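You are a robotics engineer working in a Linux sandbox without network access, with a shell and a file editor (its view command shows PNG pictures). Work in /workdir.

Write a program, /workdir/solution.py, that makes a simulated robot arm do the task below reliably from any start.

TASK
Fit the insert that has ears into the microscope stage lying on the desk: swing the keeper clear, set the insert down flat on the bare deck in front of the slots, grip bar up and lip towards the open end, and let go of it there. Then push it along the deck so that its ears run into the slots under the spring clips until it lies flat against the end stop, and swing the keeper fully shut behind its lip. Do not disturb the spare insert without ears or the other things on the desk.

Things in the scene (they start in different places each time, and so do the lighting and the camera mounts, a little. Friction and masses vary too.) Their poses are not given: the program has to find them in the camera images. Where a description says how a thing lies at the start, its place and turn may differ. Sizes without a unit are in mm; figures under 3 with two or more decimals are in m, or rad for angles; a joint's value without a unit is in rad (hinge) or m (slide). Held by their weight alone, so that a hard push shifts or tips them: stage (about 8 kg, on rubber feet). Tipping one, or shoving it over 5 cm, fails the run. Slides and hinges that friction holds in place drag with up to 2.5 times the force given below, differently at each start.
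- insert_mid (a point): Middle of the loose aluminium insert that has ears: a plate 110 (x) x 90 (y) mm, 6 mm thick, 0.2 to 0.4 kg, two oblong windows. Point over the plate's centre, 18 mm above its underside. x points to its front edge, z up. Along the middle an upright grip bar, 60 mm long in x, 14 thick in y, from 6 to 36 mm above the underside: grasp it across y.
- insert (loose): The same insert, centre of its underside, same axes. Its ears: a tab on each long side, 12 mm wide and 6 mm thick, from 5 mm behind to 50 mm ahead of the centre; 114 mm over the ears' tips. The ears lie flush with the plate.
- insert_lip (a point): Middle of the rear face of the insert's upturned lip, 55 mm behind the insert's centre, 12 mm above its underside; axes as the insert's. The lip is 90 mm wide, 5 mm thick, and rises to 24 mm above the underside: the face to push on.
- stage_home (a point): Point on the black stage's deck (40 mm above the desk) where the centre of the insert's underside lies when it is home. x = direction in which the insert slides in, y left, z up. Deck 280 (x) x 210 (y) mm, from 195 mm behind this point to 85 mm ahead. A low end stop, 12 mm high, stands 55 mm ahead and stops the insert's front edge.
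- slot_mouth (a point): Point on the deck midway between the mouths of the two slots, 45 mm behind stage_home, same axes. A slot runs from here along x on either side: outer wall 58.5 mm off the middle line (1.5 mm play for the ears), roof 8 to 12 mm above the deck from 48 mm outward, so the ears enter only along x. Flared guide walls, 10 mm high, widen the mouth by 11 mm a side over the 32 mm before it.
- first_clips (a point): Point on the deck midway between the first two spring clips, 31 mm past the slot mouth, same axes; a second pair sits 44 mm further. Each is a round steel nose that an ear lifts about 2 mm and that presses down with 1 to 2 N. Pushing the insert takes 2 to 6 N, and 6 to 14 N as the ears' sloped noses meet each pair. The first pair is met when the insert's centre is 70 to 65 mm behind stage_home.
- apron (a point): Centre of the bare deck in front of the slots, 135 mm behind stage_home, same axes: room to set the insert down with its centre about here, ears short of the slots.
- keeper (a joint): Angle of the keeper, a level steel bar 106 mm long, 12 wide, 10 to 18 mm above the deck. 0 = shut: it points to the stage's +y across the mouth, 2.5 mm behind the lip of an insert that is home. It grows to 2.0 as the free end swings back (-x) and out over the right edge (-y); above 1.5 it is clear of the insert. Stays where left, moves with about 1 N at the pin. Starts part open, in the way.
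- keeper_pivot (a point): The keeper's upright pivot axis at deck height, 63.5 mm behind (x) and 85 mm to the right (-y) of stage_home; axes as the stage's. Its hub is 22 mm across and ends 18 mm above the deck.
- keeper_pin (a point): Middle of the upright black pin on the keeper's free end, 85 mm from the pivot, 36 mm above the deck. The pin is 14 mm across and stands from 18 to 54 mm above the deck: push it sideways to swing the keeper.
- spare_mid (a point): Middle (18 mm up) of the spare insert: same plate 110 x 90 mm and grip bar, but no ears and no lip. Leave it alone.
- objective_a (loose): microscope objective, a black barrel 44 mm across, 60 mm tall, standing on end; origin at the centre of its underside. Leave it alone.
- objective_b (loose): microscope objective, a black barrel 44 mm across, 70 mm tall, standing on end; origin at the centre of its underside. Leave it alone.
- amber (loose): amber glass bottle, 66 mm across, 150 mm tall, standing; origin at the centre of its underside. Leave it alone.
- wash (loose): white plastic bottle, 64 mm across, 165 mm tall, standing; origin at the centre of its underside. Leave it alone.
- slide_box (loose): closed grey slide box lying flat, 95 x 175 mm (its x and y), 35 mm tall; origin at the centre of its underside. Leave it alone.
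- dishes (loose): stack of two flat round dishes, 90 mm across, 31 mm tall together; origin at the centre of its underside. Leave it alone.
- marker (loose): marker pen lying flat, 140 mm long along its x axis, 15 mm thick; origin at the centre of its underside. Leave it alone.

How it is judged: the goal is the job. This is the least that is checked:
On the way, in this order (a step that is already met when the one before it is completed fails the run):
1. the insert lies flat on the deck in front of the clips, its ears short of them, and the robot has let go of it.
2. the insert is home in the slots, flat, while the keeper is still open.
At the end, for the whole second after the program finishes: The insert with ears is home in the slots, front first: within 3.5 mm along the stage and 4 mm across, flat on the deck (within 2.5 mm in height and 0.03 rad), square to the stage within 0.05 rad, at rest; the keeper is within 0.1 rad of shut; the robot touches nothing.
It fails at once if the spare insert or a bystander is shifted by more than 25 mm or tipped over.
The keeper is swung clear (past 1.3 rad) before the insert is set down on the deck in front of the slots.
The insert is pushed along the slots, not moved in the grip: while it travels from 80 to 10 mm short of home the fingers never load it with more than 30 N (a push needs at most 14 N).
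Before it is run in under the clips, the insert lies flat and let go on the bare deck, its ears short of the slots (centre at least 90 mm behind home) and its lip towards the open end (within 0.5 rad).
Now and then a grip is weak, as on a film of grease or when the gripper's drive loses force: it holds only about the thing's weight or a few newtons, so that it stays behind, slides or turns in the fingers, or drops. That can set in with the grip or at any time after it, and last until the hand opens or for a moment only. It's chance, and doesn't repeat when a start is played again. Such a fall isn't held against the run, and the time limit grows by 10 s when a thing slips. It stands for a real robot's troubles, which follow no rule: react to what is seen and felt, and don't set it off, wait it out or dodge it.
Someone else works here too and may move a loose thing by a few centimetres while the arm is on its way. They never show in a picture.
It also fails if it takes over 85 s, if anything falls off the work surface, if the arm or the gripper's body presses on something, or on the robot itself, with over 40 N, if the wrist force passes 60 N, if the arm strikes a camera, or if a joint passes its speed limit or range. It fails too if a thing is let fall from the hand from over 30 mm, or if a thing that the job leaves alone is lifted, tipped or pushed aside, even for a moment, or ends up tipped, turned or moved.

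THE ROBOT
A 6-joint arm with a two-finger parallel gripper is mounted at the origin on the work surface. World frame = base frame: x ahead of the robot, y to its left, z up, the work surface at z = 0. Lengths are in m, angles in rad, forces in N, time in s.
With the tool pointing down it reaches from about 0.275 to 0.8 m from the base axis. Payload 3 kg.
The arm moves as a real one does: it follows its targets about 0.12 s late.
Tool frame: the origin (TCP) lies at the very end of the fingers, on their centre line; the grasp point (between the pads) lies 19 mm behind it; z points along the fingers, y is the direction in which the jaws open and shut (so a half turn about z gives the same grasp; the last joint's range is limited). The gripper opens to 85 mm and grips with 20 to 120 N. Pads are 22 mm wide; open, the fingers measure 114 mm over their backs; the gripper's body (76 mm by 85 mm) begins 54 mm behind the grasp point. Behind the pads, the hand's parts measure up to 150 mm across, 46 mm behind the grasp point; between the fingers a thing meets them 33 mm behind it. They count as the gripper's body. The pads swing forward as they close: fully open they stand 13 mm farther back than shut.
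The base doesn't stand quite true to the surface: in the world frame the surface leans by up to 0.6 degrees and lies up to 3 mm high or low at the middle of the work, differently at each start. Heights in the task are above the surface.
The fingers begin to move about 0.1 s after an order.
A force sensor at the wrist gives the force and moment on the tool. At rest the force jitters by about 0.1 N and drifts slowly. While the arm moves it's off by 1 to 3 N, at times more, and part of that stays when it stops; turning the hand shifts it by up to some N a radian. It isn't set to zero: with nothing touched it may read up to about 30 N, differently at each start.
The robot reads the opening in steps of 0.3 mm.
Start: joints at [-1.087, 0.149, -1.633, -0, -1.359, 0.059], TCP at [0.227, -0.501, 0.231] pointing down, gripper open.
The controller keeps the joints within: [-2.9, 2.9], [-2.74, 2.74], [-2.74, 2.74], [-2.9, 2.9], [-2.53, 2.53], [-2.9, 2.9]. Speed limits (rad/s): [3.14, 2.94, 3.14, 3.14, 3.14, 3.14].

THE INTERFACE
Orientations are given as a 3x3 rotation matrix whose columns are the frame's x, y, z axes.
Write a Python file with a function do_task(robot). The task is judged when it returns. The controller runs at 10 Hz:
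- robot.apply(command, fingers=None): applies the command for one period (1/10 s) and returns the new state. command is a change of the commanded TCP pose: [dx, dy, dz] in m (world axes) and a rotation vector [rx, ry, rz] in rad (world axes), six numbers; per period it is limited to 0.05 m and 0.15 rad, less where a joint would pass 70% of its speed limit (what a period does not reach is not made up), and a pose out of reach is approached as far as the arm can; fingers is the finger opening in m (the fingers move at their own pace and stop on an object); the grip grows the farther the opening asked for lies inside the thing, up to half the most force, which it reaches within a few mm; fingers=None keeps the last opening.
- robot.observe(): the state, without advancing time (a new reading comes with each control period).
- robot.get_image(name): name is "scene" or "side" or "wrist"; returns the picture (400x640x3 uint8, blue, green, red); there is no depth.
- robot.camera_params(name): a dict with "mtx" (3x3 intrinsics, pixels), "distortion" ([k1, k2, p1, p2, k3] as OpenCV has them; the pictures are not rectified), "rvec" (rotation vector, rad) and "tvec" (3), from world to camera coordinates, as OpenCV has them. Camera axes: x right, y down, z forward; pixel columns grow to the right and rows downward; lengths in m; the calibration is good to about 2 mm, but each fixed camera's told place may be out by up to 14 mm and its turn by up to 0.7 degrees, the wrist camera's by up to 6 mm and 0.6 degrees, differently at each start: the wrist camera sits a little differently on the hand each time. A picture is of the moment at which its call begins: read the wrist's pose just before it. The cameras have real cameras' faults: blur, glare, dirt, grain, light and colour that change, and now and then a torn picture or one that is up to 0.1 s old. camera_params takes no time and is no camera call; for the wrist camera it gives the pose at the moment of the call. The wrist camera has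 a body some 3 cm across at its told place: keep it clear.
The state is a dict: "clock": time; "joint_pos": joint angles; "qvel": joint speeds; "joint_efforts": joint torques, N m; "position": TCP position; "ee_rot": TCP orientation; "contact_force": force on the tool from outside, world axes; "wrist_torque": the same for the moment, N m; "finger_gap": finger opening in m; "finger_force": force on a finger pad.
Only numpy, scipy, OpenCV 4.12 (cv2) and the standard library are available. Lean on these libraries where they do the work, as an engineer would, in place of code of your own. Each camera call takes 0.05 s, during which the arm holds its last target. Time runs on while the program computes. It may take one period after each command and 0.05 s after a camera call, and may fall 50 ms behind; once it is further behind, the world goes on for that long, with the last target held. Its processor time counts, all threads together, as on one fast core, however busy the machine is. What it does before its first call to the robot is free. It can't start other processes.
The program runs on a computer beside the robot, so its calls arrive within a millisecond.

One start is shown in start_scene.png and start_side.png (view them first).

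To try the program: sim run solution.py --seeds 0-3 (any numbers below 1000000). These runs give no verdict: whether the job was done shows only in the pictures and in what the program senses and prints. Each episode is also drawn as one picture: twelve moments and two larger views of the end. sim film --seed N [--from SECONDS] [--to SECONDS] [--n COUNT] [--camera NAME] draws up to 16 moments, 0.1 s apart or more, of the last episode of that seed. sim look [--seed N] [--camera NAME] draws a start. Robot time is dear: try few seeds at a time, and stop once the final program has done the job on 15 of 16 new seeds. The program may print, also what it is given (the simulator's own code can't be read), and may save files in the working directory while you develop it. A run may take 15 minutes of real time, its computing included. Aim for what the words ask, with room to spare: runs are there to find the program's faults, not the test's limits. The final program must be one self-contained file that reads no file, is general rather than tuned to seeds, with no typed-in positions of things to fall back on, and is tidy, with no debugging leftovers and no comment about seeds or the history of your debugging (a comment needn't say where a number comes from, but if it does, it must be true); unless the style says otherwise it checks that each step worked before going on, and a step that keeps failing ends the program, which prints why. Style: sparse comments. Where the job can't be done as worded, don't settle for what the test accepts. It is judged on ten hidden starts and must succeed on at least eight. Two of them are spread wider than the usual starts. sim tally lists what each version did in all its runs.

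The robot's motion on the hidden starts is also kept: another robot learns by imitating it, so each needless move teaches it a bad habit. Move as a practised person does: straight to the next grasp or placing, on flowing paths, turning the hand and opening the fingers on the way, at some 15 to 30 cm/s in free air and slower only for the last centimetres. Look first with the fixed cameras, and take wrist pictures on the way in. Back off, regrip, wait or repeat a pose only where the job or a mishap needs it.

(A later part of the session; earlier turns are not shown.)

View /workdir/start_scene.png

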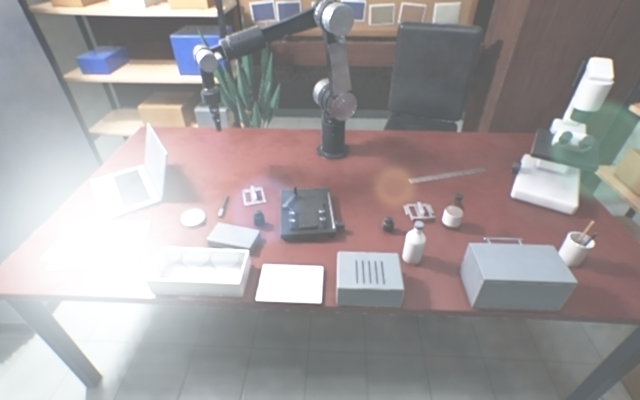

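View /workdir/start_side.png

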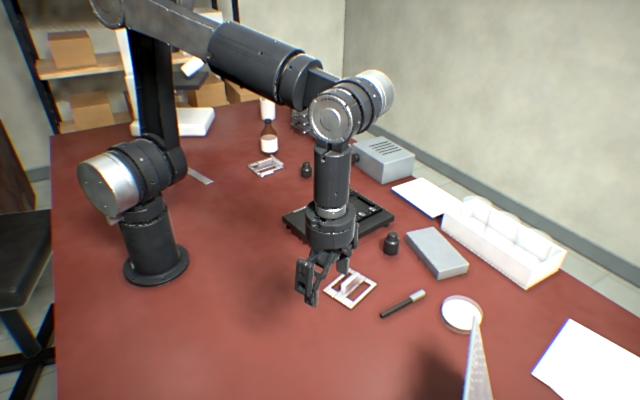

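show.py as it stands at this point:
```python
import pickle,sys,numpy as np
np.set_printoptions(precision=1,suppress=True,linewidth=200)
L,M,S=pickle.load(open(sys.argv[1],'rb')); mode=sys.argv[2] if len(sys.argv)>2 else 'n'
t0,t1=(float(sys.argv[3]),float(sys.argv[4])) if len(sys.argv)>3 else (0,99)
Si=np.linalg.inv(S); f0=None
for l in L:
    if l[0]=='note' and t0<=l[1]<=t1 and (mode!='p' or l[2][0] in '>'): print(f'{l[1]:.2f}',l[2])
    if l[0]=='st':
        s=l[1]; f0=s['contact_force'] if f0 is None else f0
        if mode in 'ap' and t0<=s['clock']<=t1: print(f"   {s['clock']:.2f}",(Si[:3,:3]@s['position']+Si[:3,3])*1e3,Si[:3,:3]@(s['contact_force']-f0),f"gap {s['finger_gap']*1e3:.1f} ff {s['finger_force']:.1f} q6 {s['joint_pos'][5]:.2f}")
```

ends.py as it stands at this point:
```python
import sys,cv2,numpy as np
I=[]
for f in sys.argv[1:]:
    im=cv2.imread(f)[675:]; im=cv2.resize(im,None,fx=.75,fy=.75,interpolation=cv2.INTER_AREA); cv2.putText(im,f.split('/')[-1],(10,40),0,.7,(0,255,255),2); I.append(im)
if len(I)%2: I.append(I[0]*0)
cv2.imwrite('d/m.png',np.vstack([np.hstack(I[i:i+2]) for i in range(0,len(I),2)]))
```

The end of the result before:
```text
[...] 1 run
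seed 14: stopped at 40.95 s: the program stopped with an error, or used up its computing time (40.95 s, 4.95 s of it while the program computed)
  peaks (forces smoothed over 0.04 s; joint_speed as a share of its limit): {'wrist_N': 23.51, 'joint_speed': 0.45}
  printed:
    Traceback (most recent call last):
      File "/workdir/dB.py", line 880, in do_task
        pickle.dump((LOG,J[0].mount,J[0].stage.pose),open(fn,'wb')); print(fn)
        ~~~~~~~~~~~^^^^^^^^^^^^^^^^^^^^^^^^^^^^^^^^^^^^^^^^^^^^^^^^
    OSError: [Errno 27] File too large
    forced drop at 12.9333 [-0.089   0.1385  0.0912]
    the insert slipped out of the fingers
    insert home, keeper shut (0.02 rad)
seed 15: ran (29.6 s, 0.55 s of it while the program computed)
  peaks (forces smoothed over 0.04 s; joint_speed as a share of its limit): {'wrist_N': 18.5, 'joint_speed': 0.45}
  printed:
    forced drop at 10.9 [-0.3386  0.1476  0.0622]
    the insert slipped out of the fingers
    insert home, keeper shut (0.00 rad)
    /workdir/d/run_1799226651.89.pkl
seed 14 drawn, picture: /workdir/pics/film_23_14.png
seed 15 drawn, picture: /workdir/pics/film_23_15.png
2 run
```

```bash
cd /workdir; sim film --seed 14 --from 12.9 --to 28 --n 16 --camera wrist; python3 show.py d/run_1799226656.23.pkl a 10 19 | cut -c1-150; python3 show.py d/run_1799226649.22.pkl n 10.2 16 | cut -c1-160; python3 ends.py pics/film_21_17.png pics/film_22_16.png pics/film_23_1?.png; ls -t pics | head -2
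```

View /workdir/d/m.png

```text
picture: /workdir/pics/part_1_14.png
   10.09 [-172.1 -421.8  -25.8] [-1.7  1.6 16. ] gap 12.6 ff 64.2 q6 2.20
10.09 < grasp True
10.09 > carry_to
   10.19 [-172.1 -421.8  -25.8] [-1.5  1.7 16.2] gap 12.6 ff 64.2 q6 2.20
10.24   held [-0.0001  0.0001 -0.0152] yaw -0.003 tilt 0.012
   10.34 [-172.5 -421.5  -25.4] [-0.2  0.2 -3.7] gap 12.6 ff 61.4 q6 2.20
   10.44 [-175.4 -419.6  -19.3] [-1.   1.6 -4.7] gap 12.6 ff 61.4 q6 2.20
10.49   held [-0.      0.0001 -0.0152] yaw -0.002 tilt 0.010
   10.59 [-175.6 -419.7    0.4] [-1.3  0.8 -3.2] gap 12.6 ff 61.4 q6 2.20
   10.69 [-174.5 -420.7   17.5] [ 0.8 -0.5 -4.1] gap 13.8 ff 3.8 q6 2.20
10.74   held [ 0.0001  0.0001 -0.0151] yaw -0.002 tilt 0.006
10.74 < carry_to False
10.74 > set_down
   10.84 [-173.1 -421.9   42.6] [-1.1 -0.1 -1.5] gap 13.8 ff 3.8 q6 2.20
   10.94 [-173.2 -421.9   51.5] [-1.5  1.3 -1.8] gap 13.8 ff 3.8 q6 2.20
10.99   held [ 0.      0.0001 -0.0151] yaw -0.002 tilt 0.006
   11.09 [-172.9 -422.2   57.2] [-0.4 -0.2 -3.3] gap 13.8 ff 3.8 q6 2.20
   11.19 [-172.5 -422.5   57. ] [-1.3  1.1 -2.6] gap 13.8 ff 3.8 q6 2.20
11.24   held [ 0.      0.0001 -0.0151] yaw -0.002 tilt 0.008
   11.34 [-169.2 -424.7   45.8] [ 0.5  1.4 -4.2] gap 13.8 ff 3.8 q6 2.20
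   11.44 [-170.9 -423.3   32.5] [-0.8  1.  -4. ] gap 13.8 ff 3.7 q6 2.20
11.49   held [ 0.      0.0001 -0.015 ] yaw -0.002 tilt 0.011
   11.59 [-172.7 -421.9   14. ] [-1.1  0.7 -3.6] gap 13.8 ff 3.7 q6 2.20
   11.69 [-172.3 -422.1    5.6] [-0.7  0.1 -3.7] gap 13.8 ff 3.7 q6 2.20
11.74   held [ 0.      0.0001 -0.015 ] yaw -0.002 tilt 0.007
   11.84 [-172.7 -421.6   -6.2] [-0.3 -0.1 -3. ] gap 13.8 ff 3.7 q6 2.20
   11.94 [-172.5 -421.7  -10.9] [-0.7  1.2 -3.6] gap 13.8 ff 3.7 q6 2.20
11.99   held [ 0.      0.0001 -0.015 ] yaw -0.002 tilt 0.008
   12.09 [-172.5 -421.6  -15.7] [-1.2  0.7 -2.9] gap 13.8 ff 3.7 q6 2.20
   12.19 [-172.3 -421.8  -17.2] [-1.3  0.7 -2.8] gap 13.8 ff 3.7 q6 2.20
   12.29 [-172.3 -421.8  -18.5] [-1.   0.7 -2.7] gap 13.8 ff 3.7 q6 2.20
   12.39 [-172.3 -421.7  -19.6] [-1.2  0.2 -2.7] gap 13.8 ff 3.7 q6 2.20
   12.49 [-172.3 -421.7  -20.8] [-0.7  0.2 -2.6] gap 13.8 ff 3.7 q6 2.20
   12.59 [-172.3 -421.7  -22. ] [-1.   0.3 -3.2] gap 13.8 ff 3.7 q6 2.20
   12.69 [-172.3 -421.7  -23.3] [-0.7  0.3 -3.4] gap 13.8 ff 3.7 q6 2.20
   12.79 [-172.3 -421.7  -24.5] [-0.5  0.1 -3.4] gap 13.8 ff 3.7 q6 2.20
   12.89 [-172.3 -421.6  -25.6] [-0.9  0.6 -3.2] gap 13.8 ff 3.7 q6 2.20
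   12.99 [-172.2 -421.7  -26.2] [-2.2  2.3 11.6] gap 14.1 ff 5.9 q6 2.20
   13.09 [-172.1 -421.8  -26.7] [-2.1  2.4 11.3] gap 14.1 ff 6.0 q6 2.20
   13.19 [-172.1 -421.8  -26.7] [-0.3 -0.   0.9] gap 27.2 ff 0.0 q6 2.20
13.19 < set_down True
13.19 > recover
   13.29 [-172.1 -421.8  -26.7] [-0.4  0.4  0.4] gap 42.2 ff 0.0 q6 2.20
   13.39 [-172.2 -421.8  -26.7] [-0.5  0.3  0.2] gap 44.0 ff 0.0 q6 2.20
13.44   keeper 1.74 False
   13.54 [-173.9 -420.5  -26.4] [ 0.1 -0.1 -0.8] gap 44.0 ff 0.0 q6 2.20
   13.64 [-175.7 -419.4  -20.5] [-1.3  0.5 -0.7] gap 44.0 ff 0.0 q6 2.20
13.69   keeper 1.74 False
13.69 < recover None
13.69 > grasp
13.69 > reach_insert
   13.79 [-173.6 -421.    -2.1] [ 0.  -0.  -0.4] gap 44.0 ff 0.0 q6 2.20
   13.89 [-173.4 -421.4   14. ] [-0.2 -0.2 -0. ] gap 44.0 ff 0.0 q6 2.20
14.09   insert 1 (1, '[ 0.3994 -0.3746  0.0027] yaw -2.896 tilt 0.012', '[-0.1722 -0.4217 -0.0412] yaw -2.816 tilt 0.005')
   14.19 [-172.2 -422.5   42.7] [-0.5  0.7 -1.7] gap 44.0 ff 0.0 q6 2.20
14.24   insert 1 (2, '[ 0.3997 -0.3745  0.0029] yaw -2.896 tilt 0.014', '[-0.172  -0.4216 -0.041 ] yaw -2.817 tilt 0.011')
14.24 < reach_insert None
   14.34 [-173.2 -422.    57.8] [-1.   1.1 -0. ] gap 44.0 ff 0.0 q6 2.20
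   14.44 [-172.1 -422.9   67.3] [-1.1  0.4  0.4] gap 44.0 ff 0.0 q6 2.20
14.49   insert 1 (3, '[ 0.3997 -0.3744  0.0028] yaw -2.895 tilt 0.007', '[-0.1719 -0.4215 -0.041 ] yaw -2.816 tilt 0.012')
   14.59 [-171.8 -423.2   70. ] [-1.1  0.4 -0.4] gap 44.0 ff 0.0 q6 2.20
   14.69 [-169.3 -424.9   66.7] [-1.2  0.2  0.8] gap 44.0 ff 0.0 q6 2.20
14.74   insert 1 (3, '[ 0.3999 -0.3744  0.0027] yaw -2.892 tilt 0.017', '[-0.1718 -0.4214 -0.041 ] yaw -2.815 tilt 0.021')
   14.84 [-170.4 -423.8   45. ] [-0.8  0.2  0.4] gap 44.0 ff 0.0 q6 2.20
   14.94 [-171.3 -423.    30.7] [-0.8 -0.3 -0.1] gap 44.0 ff 0.0 q6 2.20
14.99   insert 1 (3, '[ 0.3997 -0.3745  0.0031] yaw -2.895 tilt 0.021', '[-0.1718 -0.4214 -0.041 ] yaw -2.815 tilt 0.023')
   15.09 [-172.5 -422.    11.5] [-0.9  1.   0.4] gap 44.0 ff 0.0 q6 2.20
   15.19 [-171.8 -422.3    2. ] [-1.7  0.2  1. ] gap 44.0 ff 0.0 q6 2.20
15.24   insert 1 (3, '[ 0.3997 -0.3746  0.0033] yaw -2.894 tilt 0.026', '[-0.1718 -0.4215 -0.0408] yaw -2.814 tilt 0.030')
   15.34 [-172.4 -421.8  -12.3] [-1.2  0.6 -0. ] gap 44.0 ff 0.0 q6 2.20
   15.44 [-172.1 -421.9  -17.9] [-0.8 -0.  -0.2] gap 44.0 ff 0.0 q6 2.20
   15.54 [-171.9 -422.   -23. ] [-0.9 -0.4  0.5] gap 44.0 ff 0.0 q6 2.20
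   15.64 [-172.1 -421.8  -26.1] [-0.6  0.6  0.5] gap 44.0 ff 0.0 q6 2.20
   15.74 [-172.1 -421.8  -26.6] [-0.6  0.3  0.7] gap 30.8 ff 0.0 q6 2.20
   15.84 [-172.1 -421.8  -26.7] [-0.8  0.5  0.5] gap 15.8 ff 0.0 q6 2.20
   15.94 [-171.8 -422.   -26.5] [-1.7  1.6 15.9] gap 12.9 ff 64.0 q6 2.20
15.94 < grasp True
15.94 > carry_to
   16.04 [-171.8 -422.   -26.5] [-1.7  1.7 16. ] gap 12.9 ff 64.0 q6 2.20
16.09   held [ 0.0001  0.0001 -0.0145] yaw -0.003 tilt 0.010
   16.19 [-172.3 -421.7  -26.1] [-0.8  0.1 -3.1] gap 12.9 ff 61.3 q6 2.20
   16.29 [-175.1 -419.7  -19.9] [-1.4  0.8 -4.5] gap 12.9 ff 61.2 q6 2.20
16.34   held [ 0.0001  0.0001 -0.0145] yaw -0.003 tilt 0.009
   16.44 [-175.2 -419.9    0. ] [ 0.1  0.6 -3. ] gap 12.9 ff 61.3 q6 2.20
   16.54 [-174.1 -420.9   17.3] [-0.3  0.4 -3.7] gap 12.9 ff 61.3 q6 2.20
16.59   held [ 0.0002  0.0001 -0.0145] yaw -0.002 tilt 0.009
   16.69 [-172.9 -422.    42.6] [ 0.2 -0.1 -2.8] gap 12.9 ff 61.3 q6 2.20
   16.79 [-174.2 -419.4   53.9] [-1.5 -0.3 -3.6] gap 12.9 ff 61.3 q6 2.17
16.84   held [ 0.0001  0.0001 -0.0145] yaw -0.003 tilt 0.009
   16.94 [-170.3 -411.4   70.7] [-0.7 -1.7 -3.1] gap 12.9 ff 61.4 q6 2.12
   17.04 [-167.6 -400.6   76.1] [-0.4 -0.7 -2.5] gap 12.9 ff 61.3 q6 2.06
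17.09   held [ 0.0001  0.0001 -0.0145] yaw -0.003 tilt 0.012
   17.19 [-166.  -378.    78.1] [-0.8 -0.6 -2.2] gap 12.9 ff 61.3 q6 1.96
   17.29 [-164.6 -362.4   78.5] [-0.2 -1.  -3.1] gap 12.9 ff 61.3 q6 1.88
17.34   held [ 0.0002  0.0001 -0.0145] yaw -0.003 tilt 0.012
   17.44 [-162.7 -338.9   79.7] [-0.7  0.5 -3.6] gap 12.9 ff 61.3 q6 1.77
   17.54 [-161.  -323.5   80.2] [-0.5  0.  -3. ] gap 12.9 ff 61.3 q6 1.69
17.59   held [ 0.0002  0.0001 -0.0144] yaw -0.003 tilt 0.013
   17.69 [-158.8 -300.2   81.4] [-0.2 -0.1 -2.9] gap 12.9 ff 61.3 q6 1.59
   17.79 [-156.8 -284.9   82. ] [-0.6 -0.6 -2.4] gap 12.9 ff 61.3 q6 1.51
17.84   held [ 0.0003  0.0001 -0.0145] yaw -0.002 tilt 0.015
   17.94 [-154.4 -261.8   83.1] [-0.4 -2.1 -2.8] gap 12.9 ff 61.3 q6 1.41
   18.04 [-152.4 -246.5   83.7] [-1.6 -0.4 -3.4] gap 12.9 ff 61.3 q6 1.33
18.09   held [ 0.0002  0.0001 -0.0145] yaw -0.002 tilt 0.015
   18.19 [-149.7 -223.5   84.9] [ 0.  -1.9 -3.5] gap 12.9 ff 61.3 q6 1.23
   18.29 [-147.6 -208.    85.5] [ 1.1 -1.  -3.7] gap 12.9 ff 61.3 q6 1.16
18.34   held [ 0.0002  0.0001 -0.0145] yaw -0.001 tilt 0.015
   18.44 [-144.7 -185.    86.6] [-0.  -0.3 -1.9] gap 12.9 ff 61.3 q6 1.06
   18.54 [-143.2 -169.4   87.3] [-0.6 -0.3 -2.4] gap 12.9 ff 61.3 q6 0.99
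18.59   held [ 0.0003  0.0001 -0.0145] yaw -0.001 tilt 0.010
   18.69 [-140.8 -146.3   88.4] [ 0.1 -0.8 -2.7] gap 12.9 ff 61.3 q6 0.89
   18.79 [-139.2 -130.8   89. ] [ 0.4 -1.4 -3.6] gap 12.9 ff 61.3 q6 0.81
18.84   held [ 0.0002  0.     -0.0143] yaw -0.001 tilt 0.013
   18.94 [-137.7 -107.6   89.3] [-0.4 -1.8 -2.9] gap 12.9 ff 61.3 q6 0.72
10.26   held [-0.0004  0.0001 -0.0152] yaw -0.004 tilt 0.014
10.51   held [-0.0013  0.0027 -0.0429] yaw -0.012 tilt 0.041
10.51 < carry_to True
10.51 > set_down
10.91 < set_down False
10.91 > recover
11.16   keeper 1.76 True
11.41   keeper 1.76 True
11.41 < recover None
11.41 > grasp
11.41 > reach_insert
11.79   insert 1 (1, '[0.5033 0.0912 0.0402] yaw -0.218 tilt 0.007', '[-0.1436  0.0788  0.0009] yaw -0.144 tilt 0.005')
11.94   insert 1 (2, '[0.5032 0.0911 0.0403] yaw -0.217 tilt 0.018', '[-0.1437  0.0787  0.0009] yaw -0.143 tilt 0.012')
12.19   insert 1 (3, '[0.5033 0.0907 0.0411] yaw -0.219 tilt 0.026', '[-0.1436  0.0787  0.001 ] yaw -0.143 tilt 0.011')
12.19 < reach_insert None
12.44   insert 1 (3, '[0.5033 0.0902 0.0415] yaw -0.217 tilt 0.026', '[-0.1437  0.0785  0.0013] yaw -0.143 tilt 0.015')
12.69   insert 1 (3, '[0.5026 0.0929 0.0338] yaw -0.219 tilt 0.030', '[-0.144   0.0792 -0.0016] yaw -0.144 tilt 0.022')
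12.94   insert 1 (3, '[0.5035 0.0914 0.0413] yaw -0.217 tilt 0.036', '[-0.1438  0.0793 -0.0003] yaw -0.143 tilt 0.030')
13.19   insert 1 (3, '[0.5036 0.0916 0.0413] yaw -0.217 tilt 0.032', '[-0.1436  0.0793  0.0006] yaw -0.143 tilt 0.032')
13.99 < grasp True
13.99 > carry_to
14.14   held [-0.      0.0001 -0.0138] yaw -0.002 tilt 0.009
14.39   held [-0.      0.     -0.0138] yaw -0.002 tilt 0.013
14.64   held [-0.0001  0.0001 -0.0139] yaw -0.002 tilt 0.013
14.74 < carry_to True
14.74 > set_down
14.89   held [-0.      0.0001 -0.0138] yaw -0.002 tilt 0.012
15.14   held [ 0.      0.0001 -0.0137] yaw -0.002 tilt 0.009
15.39   held [-0.      0.0001 -0.0136] yaw -0.002 tilt 0.012
15.64   held [ 0.      0.0001 -0.0136] yaw -0.004 tilt 0.011
15.89   held [-0.      0.0001 -0.0136] yaw -0.004 tilt 0.012
part_1_14.png
film_23_15.png
```

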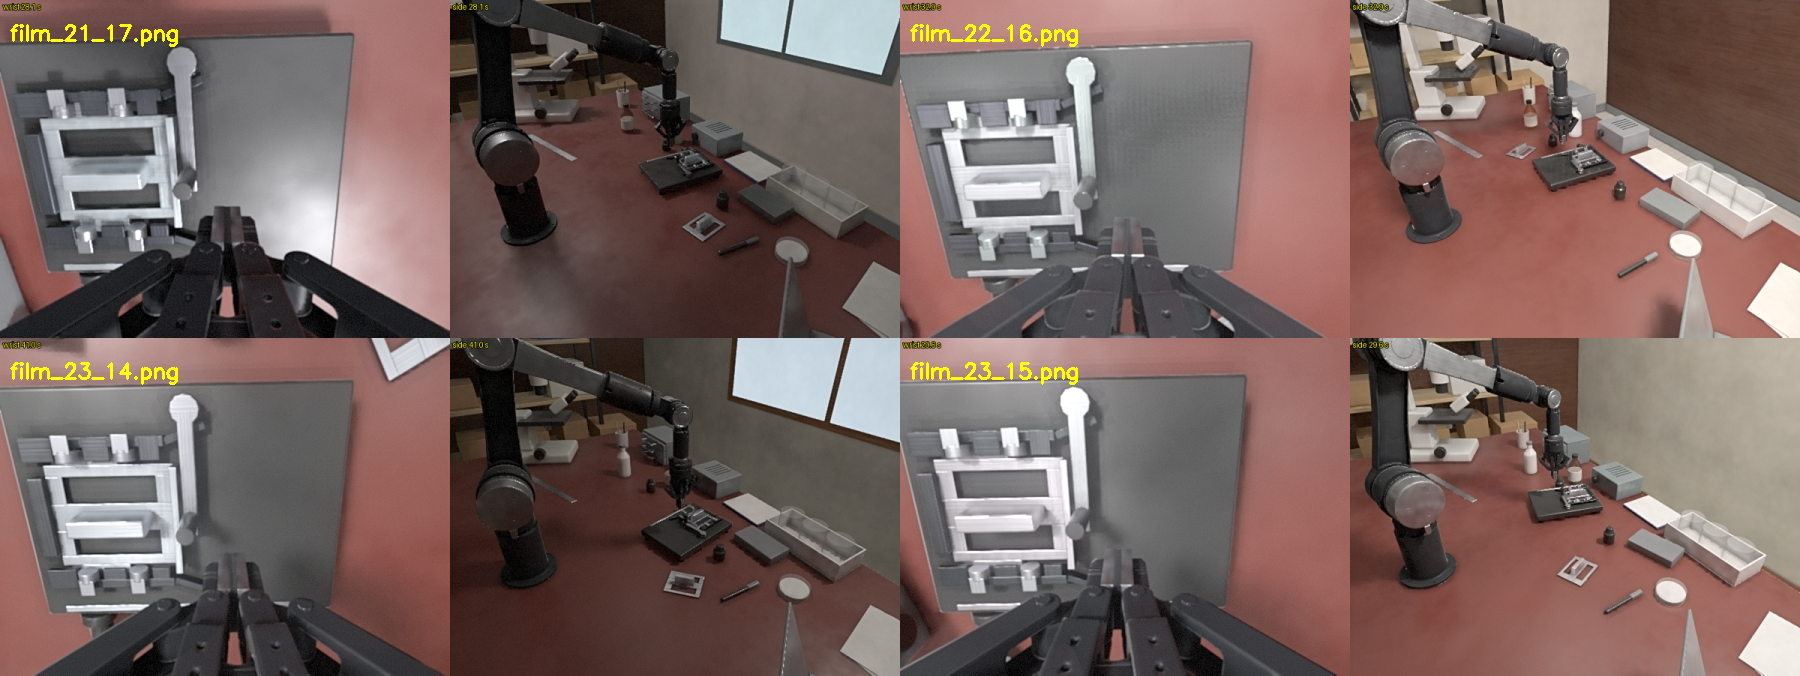

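View /workdir/pics/part_1_14.png

View /workdir/pics/film_23_14.png

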